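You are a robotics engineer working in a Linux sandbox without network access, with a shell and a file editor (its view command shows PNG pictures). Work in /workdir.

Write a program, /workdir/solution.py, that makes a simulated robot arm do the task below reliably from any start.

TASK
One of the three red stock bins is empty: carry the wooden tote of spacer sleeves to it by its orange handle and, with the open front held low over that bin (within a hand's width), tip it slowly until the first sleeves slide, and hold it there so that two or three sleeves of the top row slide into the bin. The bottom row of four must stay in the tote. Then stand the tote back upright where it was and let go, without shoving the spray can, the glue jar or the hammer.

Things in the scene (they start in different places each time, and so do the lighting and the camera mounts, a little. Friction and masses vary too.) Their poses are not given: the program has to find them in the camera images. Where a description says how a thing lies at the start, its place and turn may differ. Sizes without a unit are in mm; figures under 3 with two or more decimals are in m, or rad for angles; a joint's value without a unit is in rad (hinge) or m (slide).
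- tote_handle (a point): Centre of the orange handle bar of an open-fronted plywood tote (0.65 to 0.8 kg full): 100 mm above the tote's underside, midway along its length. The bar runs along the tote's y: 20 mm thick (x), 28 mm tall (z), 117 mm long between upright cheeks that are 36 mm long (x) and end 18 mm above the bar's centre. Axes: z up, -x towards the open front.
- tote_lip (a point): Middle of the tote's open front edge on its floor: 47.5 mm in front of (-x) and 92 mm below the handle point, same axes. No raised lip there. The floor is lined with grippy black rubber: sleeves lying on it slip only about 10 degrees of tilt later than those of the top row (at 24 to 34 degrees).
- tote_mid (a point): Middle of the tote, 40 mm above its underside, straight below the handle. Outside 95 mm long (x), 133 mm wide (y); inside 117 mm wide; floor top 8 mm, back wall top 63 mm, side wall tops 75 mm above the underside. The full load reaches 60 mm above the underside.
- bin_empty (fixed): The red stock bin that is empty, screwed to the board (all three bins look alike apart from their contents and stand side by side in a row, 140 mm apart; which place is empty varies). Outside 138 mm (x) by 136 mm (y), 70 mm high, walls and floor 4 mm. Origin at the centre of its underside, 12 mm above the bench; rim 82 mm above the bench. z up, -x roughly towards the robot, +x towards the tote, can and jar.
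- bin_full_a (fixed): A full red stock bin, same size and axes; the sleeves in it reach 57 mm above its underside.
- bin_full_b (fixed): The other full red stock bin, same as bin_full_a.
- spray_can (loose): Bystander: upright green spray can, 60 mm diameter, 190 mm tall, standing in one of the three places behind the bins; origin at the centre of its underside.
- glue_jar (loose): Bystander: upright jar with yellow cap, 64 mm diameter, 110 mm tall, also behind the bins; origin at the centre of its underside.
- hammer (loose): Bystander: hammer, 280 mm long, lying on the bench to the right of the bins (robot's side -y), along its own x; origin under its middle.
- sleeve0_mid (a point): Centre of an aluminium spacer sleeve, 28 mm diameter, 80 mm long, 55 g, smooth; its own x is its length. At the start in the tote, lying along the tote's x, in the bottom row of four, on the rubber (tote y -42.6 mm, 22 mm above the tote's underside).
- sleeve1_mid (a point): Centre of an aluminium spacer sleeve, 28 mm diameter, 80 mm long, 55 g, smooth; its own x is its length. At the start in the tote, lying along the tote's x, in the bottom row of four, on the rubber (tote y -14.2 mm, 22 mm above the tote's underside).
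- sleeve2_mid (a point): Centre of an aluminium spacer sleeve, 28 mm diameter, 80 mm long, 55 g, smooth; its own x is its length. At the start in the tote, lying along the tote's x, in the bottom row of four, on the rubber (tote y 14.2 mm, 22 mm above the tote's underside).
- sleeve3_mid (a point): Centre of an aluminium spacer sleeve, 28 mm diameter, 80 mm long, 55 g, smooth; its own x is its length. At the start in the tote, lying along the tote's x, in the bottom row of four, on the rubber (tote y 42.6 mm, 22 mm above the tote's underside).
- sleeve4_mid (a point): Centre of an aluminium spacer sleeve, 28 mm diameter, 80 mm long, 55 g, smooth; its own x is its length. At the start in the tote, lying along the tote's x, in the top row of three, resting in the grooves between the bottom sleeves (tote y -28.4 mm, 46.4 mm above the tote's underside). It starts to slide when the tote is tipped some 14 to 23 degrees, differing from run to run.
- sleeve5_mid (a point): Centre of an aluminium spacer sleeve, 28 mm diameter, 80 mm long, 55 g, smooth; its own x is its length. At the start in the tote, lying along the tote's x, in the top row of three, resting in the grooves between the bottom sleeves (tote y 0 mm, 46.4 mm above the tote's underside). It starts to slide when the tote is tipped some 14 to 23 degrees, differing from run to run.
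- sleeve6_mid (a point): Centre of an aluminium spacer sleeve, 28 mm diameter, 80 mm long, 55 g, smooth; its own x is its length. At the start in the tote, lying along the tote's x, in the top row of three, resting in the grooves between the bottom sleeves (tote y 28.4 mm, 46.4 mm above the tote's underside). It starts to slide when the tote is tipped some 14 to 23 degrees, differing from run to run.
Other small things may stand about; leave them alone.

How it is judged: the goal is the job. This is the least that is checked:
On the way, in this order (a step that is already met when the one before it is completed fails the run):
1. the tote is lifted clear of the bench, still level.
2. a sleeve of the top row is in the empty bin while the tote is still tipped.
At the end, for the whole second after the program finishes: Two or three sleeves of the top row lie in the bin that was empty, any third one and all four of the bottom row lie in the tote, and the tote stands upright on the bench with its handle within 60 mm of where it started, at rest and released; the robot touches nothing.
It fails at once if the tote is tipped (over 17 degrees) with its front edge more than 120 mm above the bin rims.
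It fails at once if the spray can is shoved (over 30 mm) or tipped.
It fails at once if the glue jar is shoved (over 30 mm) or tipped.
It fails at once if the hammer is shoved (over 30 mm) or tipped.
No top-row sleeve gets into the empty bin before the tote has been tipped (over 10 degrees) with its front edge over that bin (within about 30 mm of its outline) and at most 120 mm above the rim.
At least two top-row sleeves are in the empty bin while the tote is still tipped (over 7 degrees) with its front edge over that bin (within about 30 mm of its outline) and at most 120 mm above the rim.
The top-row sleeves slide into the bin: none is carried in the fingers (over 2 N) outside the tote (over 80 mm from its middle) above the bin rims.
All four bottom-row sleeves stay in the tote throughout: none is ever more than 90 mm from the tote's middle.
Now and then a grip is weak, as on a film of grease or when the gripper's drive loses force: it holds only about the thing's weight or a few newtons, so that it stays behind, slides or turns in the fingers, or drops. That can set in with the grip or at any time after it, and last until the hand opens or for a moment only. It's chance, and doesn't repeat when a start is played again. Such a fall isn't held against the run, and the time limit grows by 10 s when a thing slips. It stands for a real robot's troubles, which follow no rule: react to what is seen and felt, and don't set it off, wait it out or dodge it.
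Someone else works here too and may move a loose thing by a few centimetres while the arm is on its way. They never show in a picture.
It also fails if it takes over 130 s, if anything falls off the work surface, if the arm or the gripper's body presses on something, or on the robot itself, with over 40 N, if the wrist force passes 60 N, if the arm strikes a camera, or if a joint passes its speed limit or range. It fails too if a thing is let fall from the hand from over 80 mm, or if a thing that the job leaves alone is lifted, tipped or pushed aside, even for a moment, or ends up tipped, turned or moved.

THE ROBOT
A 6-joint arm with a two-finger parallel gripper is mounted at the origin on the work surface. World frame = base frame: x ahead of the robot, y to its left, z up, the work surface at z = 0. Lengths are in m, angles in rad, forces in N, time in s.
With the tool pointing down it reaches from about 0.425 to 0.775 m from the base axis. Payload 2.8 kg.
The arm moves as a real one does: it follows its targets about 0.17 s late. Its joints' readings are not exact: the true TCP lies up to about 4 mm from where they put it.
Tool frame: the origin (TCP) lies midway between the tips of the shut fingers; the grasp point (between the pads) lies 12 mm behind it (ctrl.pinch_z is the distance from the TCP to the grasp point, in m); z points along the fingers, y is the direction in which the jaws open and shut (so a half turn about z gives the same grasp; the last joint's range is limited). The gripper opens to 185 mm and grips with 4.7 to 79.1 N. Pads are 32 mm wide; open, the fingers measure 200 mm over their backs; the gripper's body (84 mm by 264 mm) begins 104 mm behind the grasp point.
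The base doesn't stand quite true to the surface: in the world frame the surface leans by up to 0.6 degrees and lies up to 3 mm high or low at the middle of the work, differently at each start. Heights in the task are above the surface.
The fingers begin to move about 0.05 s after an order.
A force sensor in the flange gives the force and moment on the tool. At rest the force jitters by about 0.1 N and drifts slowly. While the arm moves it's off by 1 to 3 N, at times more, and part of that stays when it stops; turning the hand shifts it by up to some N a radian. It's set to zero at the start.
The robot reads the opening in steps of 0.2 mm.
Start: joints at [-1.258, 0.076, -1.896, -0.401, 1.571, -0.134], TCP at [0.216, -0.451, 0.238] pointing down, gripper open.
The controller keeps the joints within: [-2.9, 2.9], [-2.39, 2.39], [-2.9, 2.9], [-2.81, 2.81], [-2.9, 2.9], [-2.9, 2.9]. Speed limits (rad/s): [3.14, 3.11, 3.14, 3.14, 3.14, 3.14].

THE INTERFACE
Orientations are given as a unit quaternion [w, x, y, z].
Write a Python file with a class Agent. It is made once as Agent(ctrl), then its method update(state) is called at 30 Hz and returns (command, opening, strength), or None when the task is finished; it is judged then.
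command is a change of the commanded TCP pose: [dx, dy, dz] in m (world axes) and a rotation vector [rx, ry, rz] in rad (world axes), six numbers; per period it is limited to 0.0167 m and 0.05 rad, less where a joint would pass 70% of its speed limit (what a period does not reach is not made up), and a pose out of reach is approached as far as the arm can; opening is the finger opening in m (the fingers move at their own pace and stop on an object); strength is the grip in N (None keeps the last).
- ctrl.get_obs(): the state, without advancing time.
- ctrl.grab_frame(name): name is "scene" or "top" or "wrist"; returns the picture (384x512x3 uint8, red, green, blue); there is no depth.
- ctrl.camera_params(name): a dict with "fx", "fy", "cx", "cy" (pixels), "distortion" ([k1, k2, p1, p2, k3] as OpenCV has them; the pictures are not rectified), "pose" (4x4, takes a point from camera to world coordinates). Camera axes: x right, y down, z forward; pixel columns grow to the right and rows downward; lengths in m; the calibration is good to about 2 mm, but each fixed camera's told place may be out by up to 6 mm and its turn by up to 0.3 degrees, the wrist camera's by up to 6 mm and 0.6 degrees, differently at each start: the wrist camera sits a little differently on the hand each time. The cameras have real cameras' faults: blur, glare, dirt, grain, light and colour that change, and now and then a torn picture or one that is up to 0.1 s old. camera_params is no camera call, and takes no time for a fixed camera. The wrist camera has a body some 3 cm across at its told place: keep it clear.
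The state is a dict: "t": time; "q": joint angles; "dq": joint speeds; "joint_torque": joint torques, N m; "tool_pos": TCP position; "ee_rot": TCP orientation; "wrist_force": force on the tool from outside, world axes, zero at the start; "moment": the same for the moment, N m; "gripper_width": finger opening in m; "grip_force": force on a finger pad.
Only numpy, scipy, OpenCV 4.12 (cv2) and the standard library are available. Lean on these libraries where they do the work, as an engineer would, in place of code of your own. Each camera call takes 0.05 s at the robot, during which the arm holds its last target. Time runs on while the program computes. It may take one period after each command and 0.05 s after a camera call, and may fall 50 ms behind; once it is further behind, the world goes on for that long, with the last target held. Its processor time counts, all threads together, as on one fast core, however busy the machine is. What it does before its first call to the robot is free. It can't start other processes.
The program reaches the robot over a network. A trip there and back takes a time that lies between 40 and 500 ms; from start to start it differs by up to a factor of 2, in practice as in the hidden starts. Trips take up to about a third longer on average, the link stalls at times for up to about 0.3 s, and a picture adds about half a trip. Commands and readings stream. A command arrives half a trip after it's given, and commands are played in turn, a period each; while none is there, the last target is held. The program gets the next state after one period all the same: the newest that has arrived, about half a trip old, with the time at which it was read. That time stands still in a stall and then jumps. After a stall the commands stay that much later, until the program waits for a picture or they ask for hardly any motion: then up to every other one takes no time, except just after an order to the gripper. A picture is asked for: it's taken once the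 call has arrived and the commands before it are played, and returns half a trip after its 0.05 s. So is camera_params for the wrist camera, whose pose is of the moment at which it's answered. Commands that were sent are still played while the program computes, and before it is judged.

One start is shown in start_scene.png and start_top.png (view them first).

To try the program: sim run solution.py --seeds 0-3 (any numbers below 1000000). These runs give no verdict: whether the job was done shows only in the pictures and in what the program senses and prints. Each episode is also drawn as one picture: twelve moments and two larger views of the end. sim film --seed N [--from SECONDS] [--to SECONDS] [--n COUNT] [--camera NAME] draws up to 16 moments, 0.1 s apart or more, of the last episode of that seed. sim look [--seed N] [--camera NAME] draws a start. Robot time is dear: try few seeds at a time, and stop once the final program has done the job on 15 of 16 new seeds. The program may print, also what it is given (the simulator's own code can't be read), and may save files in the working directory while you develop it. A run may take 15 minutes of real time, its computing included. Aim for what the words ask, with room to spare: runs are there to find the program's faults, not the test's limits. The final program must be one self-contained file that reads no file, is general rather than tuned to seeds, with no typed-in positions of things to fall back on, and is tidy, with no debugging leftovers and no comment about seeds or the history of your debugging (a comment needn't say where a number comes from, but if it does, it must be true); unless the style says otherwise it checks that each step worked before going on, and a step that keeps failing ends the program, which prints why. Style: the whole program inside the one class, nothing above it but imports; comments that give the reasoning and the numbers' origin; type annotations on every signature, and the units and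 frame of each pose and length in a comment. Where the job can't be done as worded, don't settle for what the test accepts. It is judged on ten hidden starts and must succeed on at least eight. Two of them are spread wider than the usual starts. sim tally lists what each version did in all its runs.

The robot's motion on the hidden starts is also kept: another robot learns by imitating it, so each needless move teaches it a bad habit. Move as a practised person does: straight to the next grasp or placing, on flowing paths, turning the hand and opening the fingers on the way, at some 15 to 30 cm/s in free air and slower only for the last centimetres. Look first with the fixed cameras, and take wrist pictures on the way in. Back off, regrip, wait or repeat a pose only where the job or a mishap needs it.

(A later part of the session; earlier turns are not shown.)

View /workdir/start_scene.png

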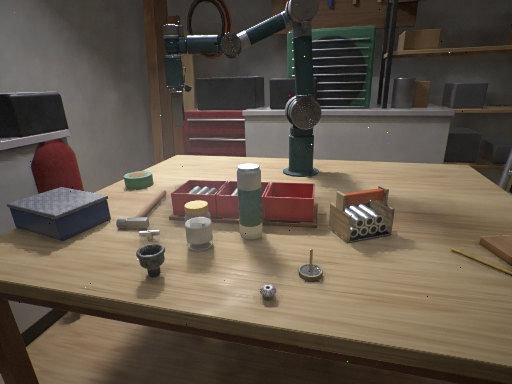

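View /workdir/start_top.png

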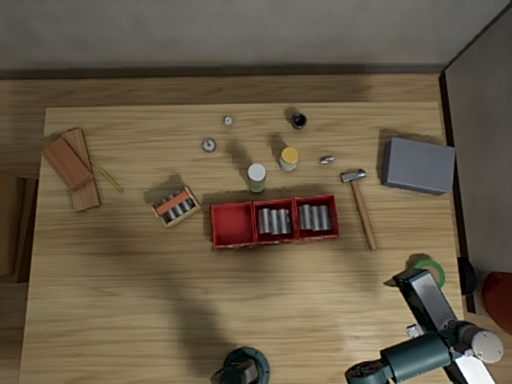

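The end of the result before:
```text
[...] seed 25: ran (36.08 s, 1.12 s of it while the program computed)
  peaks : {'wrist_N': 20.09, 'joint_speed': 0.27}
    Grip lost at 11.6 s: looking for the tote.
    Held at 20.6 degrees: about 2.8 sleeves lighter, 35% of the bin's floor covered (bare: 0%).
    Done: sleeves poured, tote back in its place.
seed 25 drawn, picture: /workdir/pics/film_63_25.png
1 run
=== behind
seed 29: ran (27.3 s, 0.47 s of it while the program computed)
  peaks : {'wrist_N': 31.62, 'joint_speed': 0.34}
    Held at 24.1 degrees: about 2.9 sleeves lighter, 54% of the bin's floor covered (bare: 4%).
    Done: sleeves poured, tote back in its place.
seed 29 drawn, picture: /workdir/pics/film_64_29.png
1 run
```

```bash
cd /workdir; md5sum solution.py; sim run solution.py --seeds 1000-1007 > f1.log 2>&1; sed 's/(forces smoothed[^)]*)//' f1.log | grep -v -e printed: -e drawn
cat > chk.py <<'E'
import re,sys,subprocess,cv2,numpy as np
t=open(sys.argv[1]).read();O=[]
for s,T in re.findall(r'seed (\d+): .*?\(([\d.]+) s',t):
    T=float(T);r=subprocess.run(f'sim film --seed {s} --from {T-8.5:.1f} --to {T-5.5:.1f} --n 4 --camera wrist',shell=True,capture_output=True,text=True).stdout
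    a=cv2.imread(re.search(r'picture: (\S+)',r)[1]);f=cv2.imread(re.search(rf'seed {s} drawn, picture: (\S+)',t)[1])
    a=cv2.resize(a,(1000,int(a.shape[0]*1000/a.shape[1])));h=a.shape[0]
    if h>300: a=cv2.resize(a,(int(1000*240/h),240))
    e=cv2.resize(f[675:],(int(1200*240/(f.shape[0]-675)),240));row=np.zeros((240,1700,3),'u1');row[:a.shape[0],:a.shape[1]]=a;row[:,1000:1000+e.shape[1]]=e
    cv2.putText(row,s,(5,230),0,.8,(0,255,255),2);O.append(row)
cv2.imwrite('m.png',np.vstack(O))
E
python3 chk.py f1.log
```

View /workdir/m.png

```text
8465199ef65179e058adce4cb57da355  solution.py
seed 1000: ran (24.59 s, 0.43 s of it while the program computed)
  peaks : {'wrist_N': 9.57, 'joint_speed': 0.31}
    Held at 18.4 degrees: about 2.6 sleeves lighter, 53% of the bin's floor covered (bare: 3%).
    Done: sleeves poured, tote back in its place.
seed 1001: ran (22.77 s, 0.29 s of it while the program computed)
  peaks : {'wrist_N': 9.23, 'joint_speed': 0.29}
    Held at 17.8 degrees: about 2.9 sleeves lighter, 45% of the bin's floor covered (bare: 0%).
    Done: sleeves poured, tote back in its place.
seed 1002: ran (26.57 s, 0.41 s of it while the program computed)
  peaks : {'wrist_N': 9.53, 'joint_speed': 0.27}
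    Held at 18.6 degrees: about 2.9 sleeves lighter, 48% of the bin's floor covered (bare: 0%).
    Done: sleeves poured, tote back in its place.
seed 1003: ran (27.11 s, 0.29 s of it while the program computed)
  peaks : {'wrist_N': 8.97, 'joint_speed': 0.46}
    Held at 21.4 degrees: about 3.0 sleeves lighter, 44% of the bin's floor covered (bare: 0%).
    Done: sleeves poured, tote back in its place.
seed 1004: ran (24.87 s, 0.33 s of it while the program computed)
  peaks : {'wrist_N': 9.78, 'joint_speed': 0.45}
    Held at 22.4 degrees: about 2.8 sleeves lighter, 39% of the bin's floor covered (bare: 7%).
    Done: sleeves poured, tote back in its place.
seed 1005: ran (25.35 s, 0.35 s of it while the program computed)
  peaks : {'wrist_N': 9.54, 'joint_speed': 0.28}
    Held at 17.6 degrees: about 2.7 sleeves lighter, 15% of the bin's floor covered (bare: 0%).
    Done: sleeves poured, tote back in its place.
seed 1006: ran (27.8 s, 0.4 s of it while the program computed)
  peaks : {'wrist_N': 9.07, 'joint_speed': 0.26}
    Held at 23.2 degrees: about 2.5 sleeves lighter, 31% of the bin's floor covered (bare: 0%).
    Done: sleeves poured, tote back in its place.
seed 1007: ran (25.3 s, 0.47 s of it while the program computed)
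  peaks : {'wrist_N': 9.27, 'joint_speed': 0.23}
    Held at 17.8 degrees: about 2.2 sleeves lighter, 38% of the bin's floor covered (bare: 0%).
    Done: sleeves poured, tote back in its place.
8 run
```

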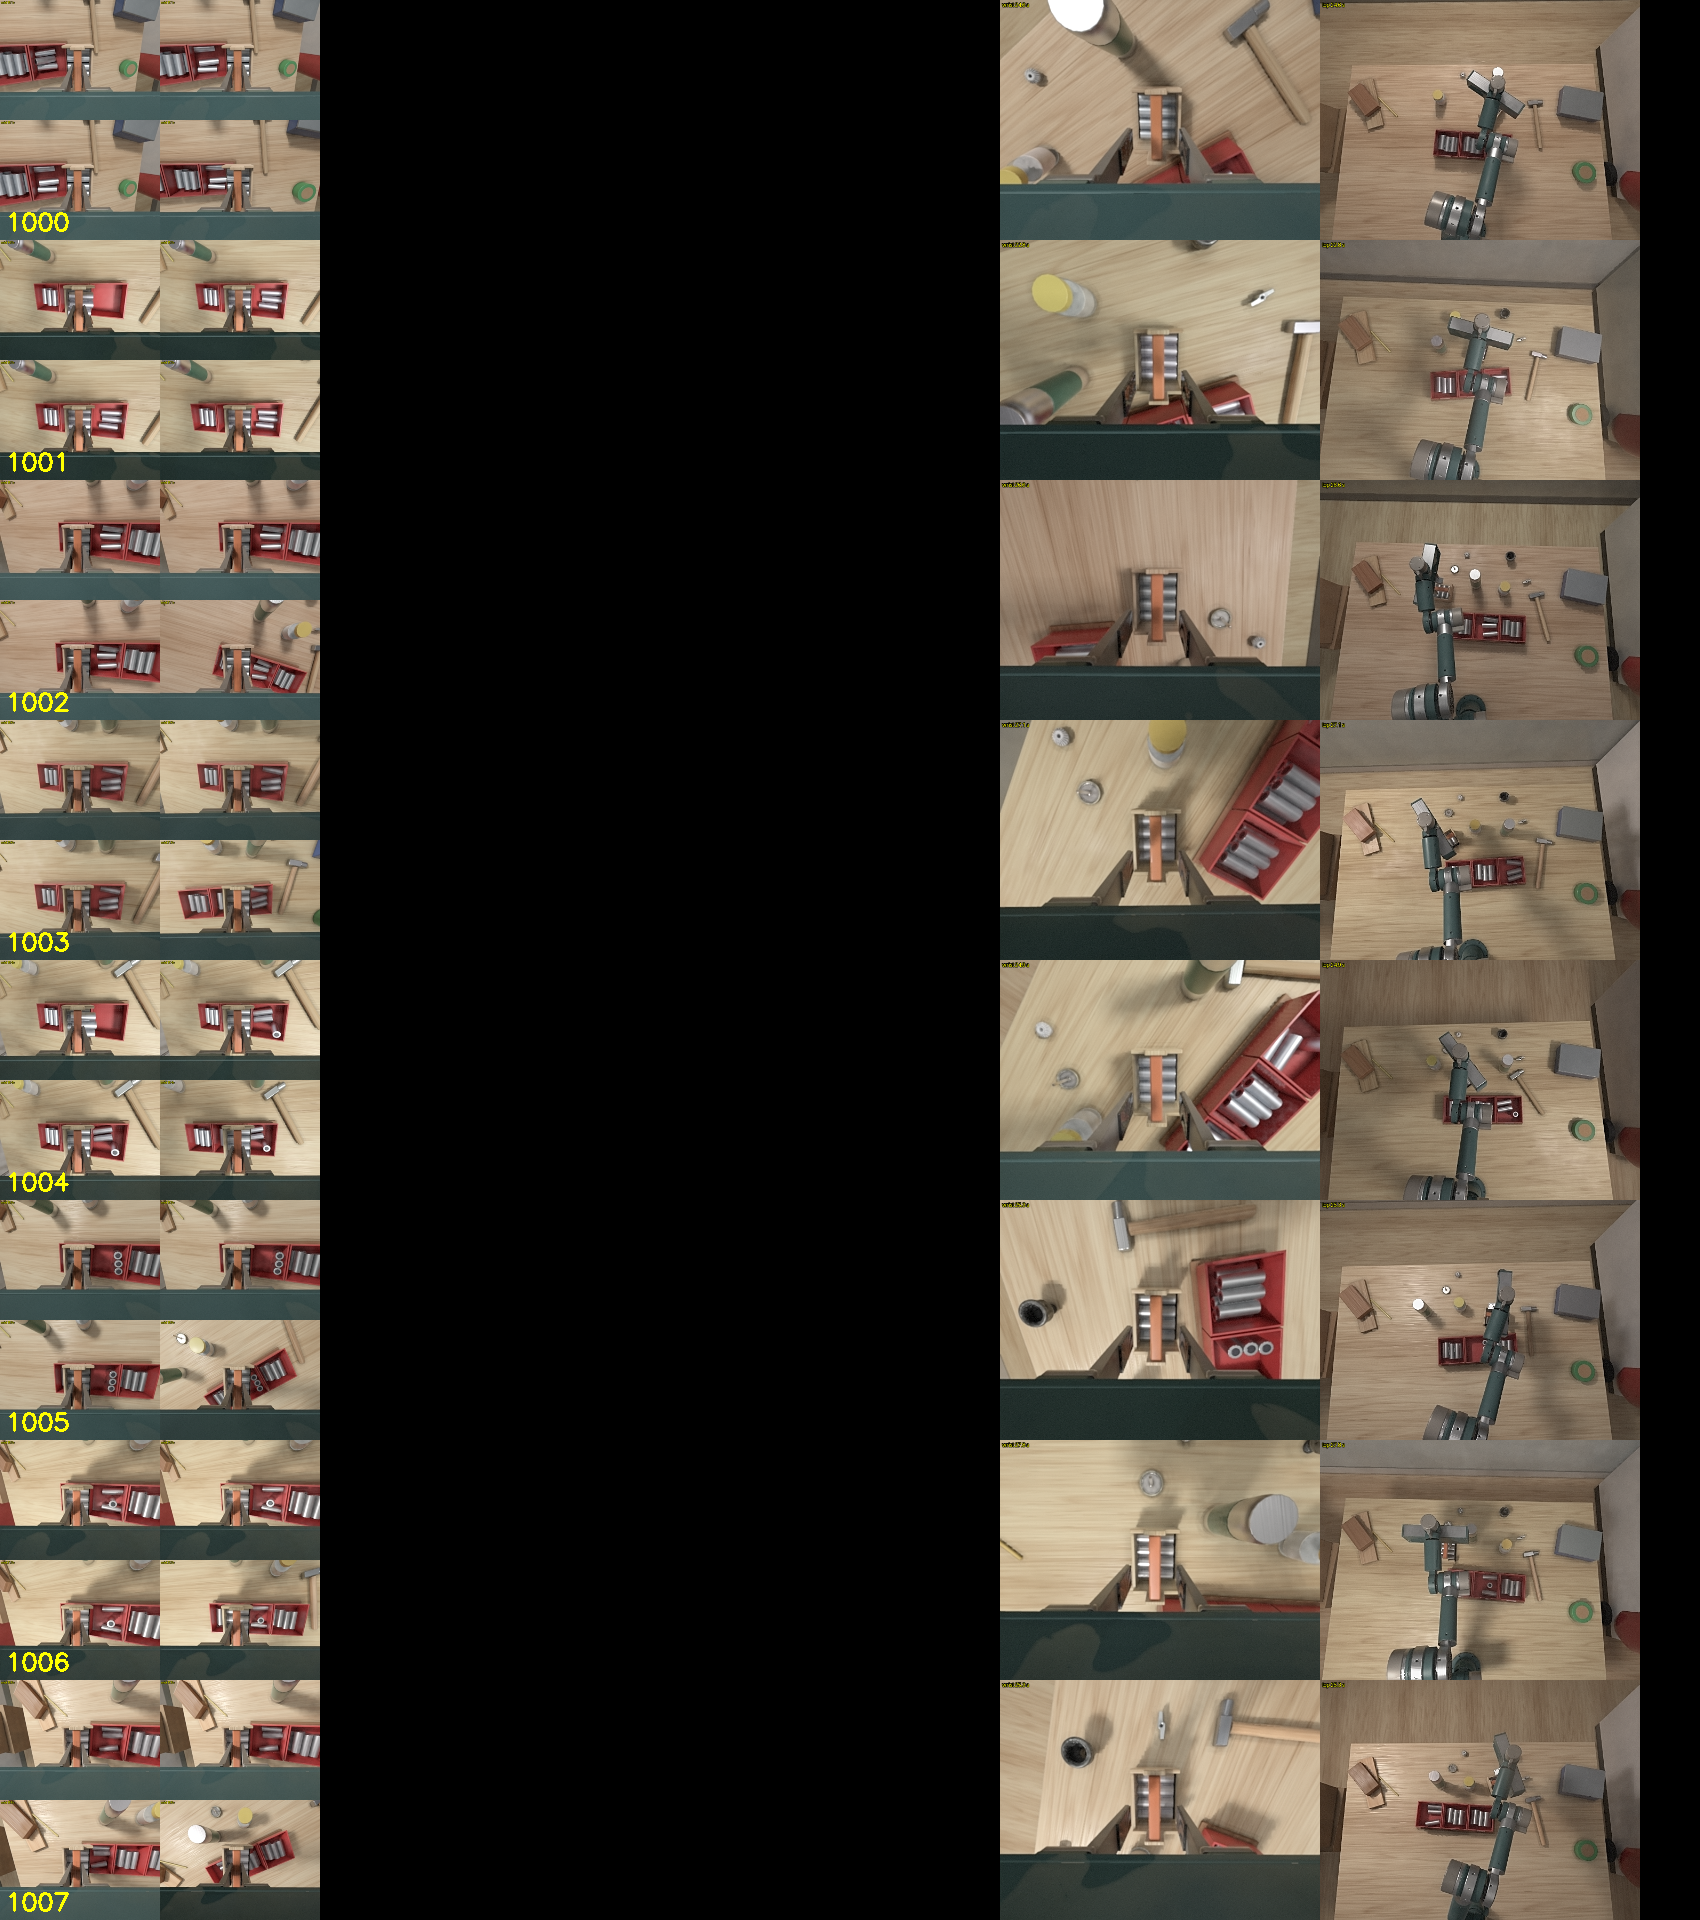

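```bash
cd /workdir; sim run solution.py --seeds 1008-1015 > f2.log 2>&1; sed 's/(forces smoothed[^)]*)//' f2.log | grep -v -e printed: -e drawn
cat > chk.py <<'E'
import re,sys,subprocess,cv2,numpy as np
t=open('f1.log').read()+open('f2.log').read();O=[]
for s,T in re.findall(r'seed (\d+): .*?\(([\d.]+) s',t):
    T=float(T);r=subprocess.run(f'sim film --seed {s} --from {T-7:.1f} --to {T-6.6:.1f} --n 2 --camera wrist',shell=True,capture_output=True,text=True).stdout
    a=cv2.imread(re.search(r'picture: (\S+)',r)[1]);f=cv2.imread(re.search(rf'seed {s} drawn, picture: (\S+)',t)[1])
    a=cv2.resize(a[:,:a.shape[1]//2],(600,450))[120:320,90:520];im=np.hstack([a,f[675+140:675+340,200:400]]);cv2.putText(im,s,(5,22),0,.7,(0,255,255),2);O.append(im)
O+=[O[0]*0]*(-len(O)%3);cv2.imwrite('m.png',np.vstack([np.hstack(O[i:i+3]) for i in range(0,len(O),3)]))
E
python3 chk.py
```

View /workdir/m.png

```text
seed 1008: ran (26.96 s, 0.48 s of it while the program computed)
  peaks : {'wrist_N': 8.93, 'joint_speed': 0.28}
    Held at 22.3 degrees: about 2.7 sleeves lighter, 28% of the bin's floor covered (bare: 0%).
    Done: sleeves poured, tote back in its place.
seed 1009: ran (26.17 s, 0.4 s of it while the program computed)
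  peaks : {'wrist_N': 10.07, 'joint_speed': 0.23}
    Held at 18.4 degrees: about 2.9 sleeves lighter, 55% of the bin's floor covered (bare: 3%).
    Done: sleeves poured, tote back in its place.
seed 1010: ran (27.71 s, 0.53 s of it while the program computed)
  peaks : {'wrist_N': 9.98, 'joint_speed': 0.27}
    Held at 22.8 degrees: about 2.8 sleeves lighter, 45% of the bin's floor covered (bare: 0%).
    Done: sleeves poured, tote back in its place.
seed 1011: ran (25.7 s, 0.4 s of it while the program computed)
  peaks : {'wrist_N': 9.63, 'joint_speed': 0.26}
    Held at 20.7 degrees: about 2.8 sleeves lighter, 41% of the bin's floor covered (bare: 0%).
    Done: sleeves poured, tote back in its place.
seed 1012: ran (24.86 s, 0.43 s of it while the program computed)
  peaks : {'wrist_N': 8.98, 'joint_speed': 0.4}
    Held at 16.6 degrees: about 2.8 sleeves lighter, 40% of the bin's floor covered (bare: 0%).
    Done: sleeves poured, tote back in its place.
seed 1013: ran (26.09 s, 0.42 s of it while the program computed)
  peaks : {'wrist_N': 9.65, 'joint_speed': 0.27}
    Held at 20.6 degrees: about 2.8 sleeves lighter, 35% of the bin's floor covered (bare: 0%).
    Done: sleeves poured, tote back in its place.
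seed 1014: ran (28.13 s, 0.36 s of it while the program computed)
  peaks : {'wrist_N': 10.78, 'joint_speed': 0.33}
    Held at 21.7 degrees: about 3.0 sleeves lighter, 47% of the bin's floor covered (bare: 0%).
    Done: sleeves poured, tote back in its place.
seed 1015: ran (23.08 s, 0.48 s of it while the program computed)
  peaks : {'wrist_N': 9.71, 'joint_speed': 0.43}
    Held at 17.3 degrees: about 2.7 sleeves lighter, 52% of the bin's floor covered (bare: 0%).
    Done: sleeves poured, tote back in its place.
8 run
```

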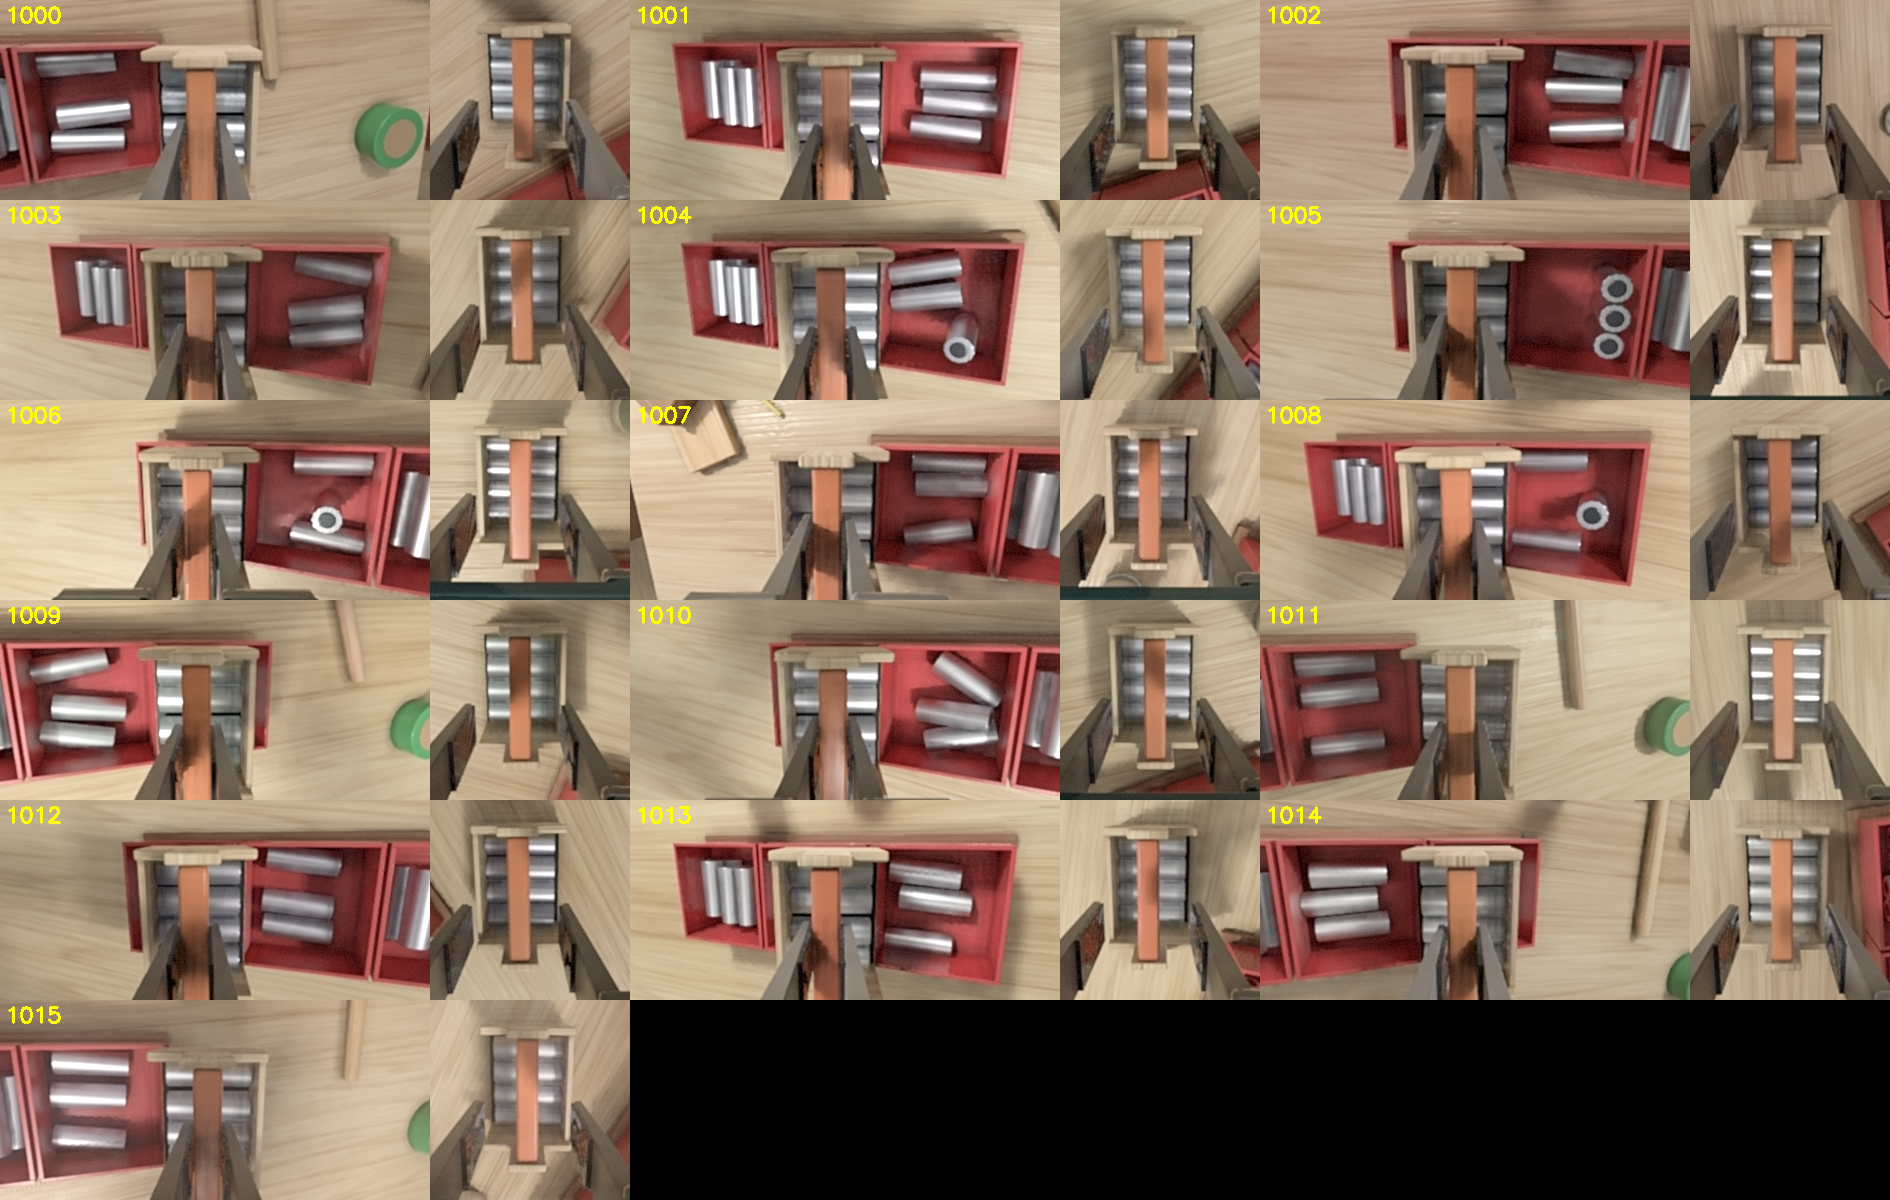

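```bash
cd /workdir; python3 - <<'E'
import re,cv2,numpy as np
t=open('f1.log').read()+open('f2.log').read();O=[]
for s,p in re.findall(r'seed (\d+) drawn, picture: (\S+)',t):
    f=cv2.imread(p);a=f[70:190,20:270];b=f[450+70:450+190,920:1170]
    d=cv2.convertScaleAbs(cv2.absdiff(a,b),alpha=3);im=cv2.resize(np.hstack([b,d]),None,fx=1.25,fy=1.25);cv2.putText(im,s,(3,145),0,.5,(0,255,255));O.append(im)
O+=[O[0]*0]*2;cv2.imwrite('m.png',np.vstack([np.hstack(O[i:i+3]) for i in range(0,18,3)]))
E
md5sum solution.py; sim tally | tail -8; mkdir -p scratch; mv *.py *.txt *.log *.sh *.bak *.pkl d logs a.png m0.png m1.png m2.png __pycache__ scratch/ 2>/dev/null; mv scratch/solution.py .; ls
```

View /workdir/m.png

```text
8465199ef65179e058adce4cb57da355  solution.py
version 17, dev_radial.py: 1 runs, on seeds 27; peak wrist force 10 N, highest fall 52 mm, largest shift of a thing to be left alone 3 mm
version 18, dev_weakpour.py: 1 runs, on seeds 28; peak wrist force 10 N, highest fall 2 mm, largest shift of a thing to be left alone 2 mm
version 19, dev_arrive.py: 1 runs, on seeds 25; peak wrist force 14 N, highest fall 56 mm, largest shift of a thing to be left alone 10 mm
version 20, dev_weakpour.py: 1 runs, on seeds 28; peak wrist force 10 N, highest fall 57 mm, largest shift of a thing to be left alone 2 mm
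version 21, dev_pour.py: 1 runs, on seeds 13; peak wrist force 11 N, highest fall 47 mm, largest shift of a thing to be left alone 2 mm
version 22, dev_arrive.py: 1 runs, on seeds 25; peak wrist force 20 N, highest fall 62 mm, largest shift of a thing to be left alone 10 mm
version 23, dev_behind.py: 1 runs, on seeds 29; peak wrist force 32 N, highest fall 55 mm, largest shift of a thing to be left alone 4 mm
version 24, solution.py as it stands: 16 runs, on seeds 1000-1015; peak wrist force 11 N, highest fall 60 mm, largest shift of a thing to be left alone 2 mm
m.png
pics
scratch
solution.py
start_scene.png
start_top.png
```

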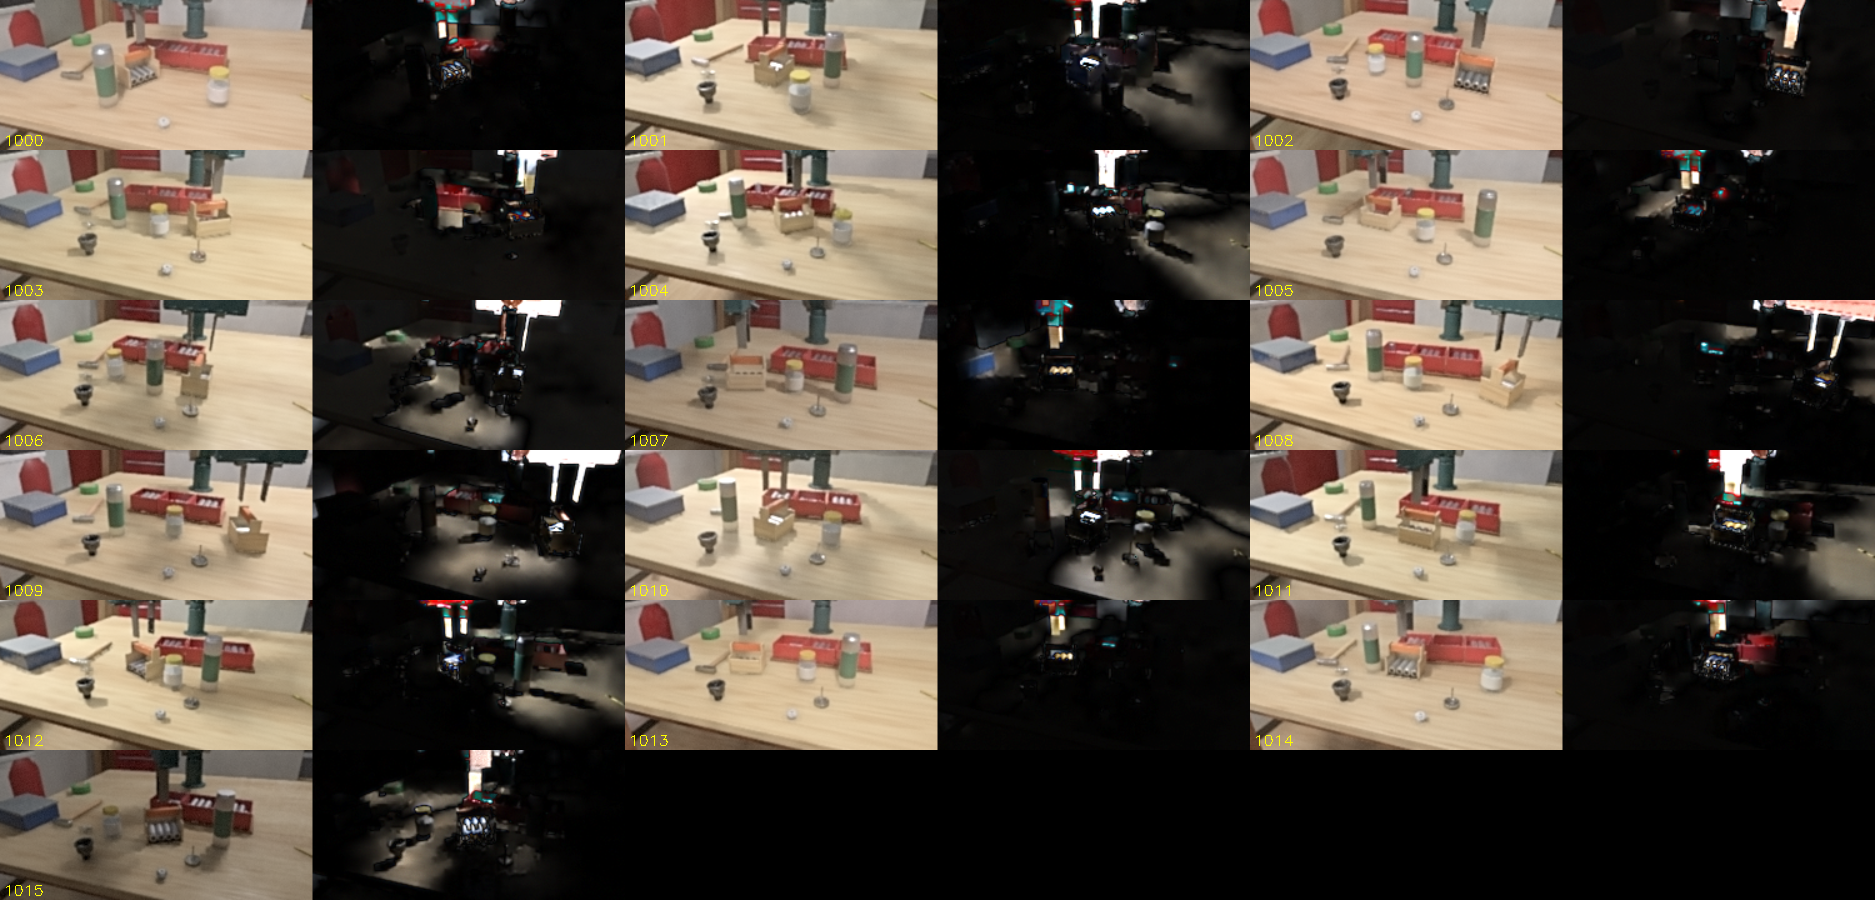

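```bash
cd /workdir; mv m.png scratch/; sim tally
```

```text
versions 1-12: 53 runs
version 13, dev_behind.py: 1 runs, on seeds 18; peak wrist force 26 N, highest fall 56 mm, largest shift of a thing to be left alone 2 mm
version 14, dev_carry.py: 1 runs, on seeds 24; peak wrist force 10 N, highest fall 53 mm, largest shift of a thing to be left alone 132 mm
version 15, dev_arrive.py: 1 runs, on seeds 25; peak wrist force 9 N, highest fall 25 mm, largest shift of a thing to be left alone 285 mm
version 16, dev_return.py: 1 runs, on seeds 26; peak wrist force 60 N, highest fall 75 mm, largest shift of a thing to be left alone 10 mm
version 17, dev_radial.py: 1 runs, on seeds 27; peak wrist force 10 N, highest fall 52 mm, largest shift of a thing to be left alone 3 mm
version 18, dev_weakpour.py: 1 runs, on seeds 28; peak wrist force 10 N, highest fall 2 mm, largest shift of a thing to be left alone 2 mm
version 19, dev_arrive.py: 1 runs, on seeds 25; peak wrist force 14 N, highest fall 56 mm, largest shift of a thing to be left alone 10 mm
version 20, dev_weakpour.py: 1 runs, on seeds 28; peak wrist force 10 N, highest fall 57 mm, largest shift of a thing to be left alone 2 mm
version 21, dev_pour.py: 1 runs, on seeds 13; peak wrist force 11 N, highest fall 47 mm, largest shift of a thing to be left alone 2 mm
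version 22, dev_arrive.py: 1 runs, on seeds 25; peak wrist force 20 N, highest fall 62 mm, largest shift of a thing to be left alone 10 mm
version 23, dev_behind.py: 1 runs, on seeds 29; peak wrist force 32 N, highest fall 55 mm, largest shift of a thing to be left alone 4 mm
version 24, solution.py as it stands: 16 runs, on seeds 1000-1015; peak wrist force 11 N, highest fall 60 mm, largest shift of a thing to be left alone 2 mm
```

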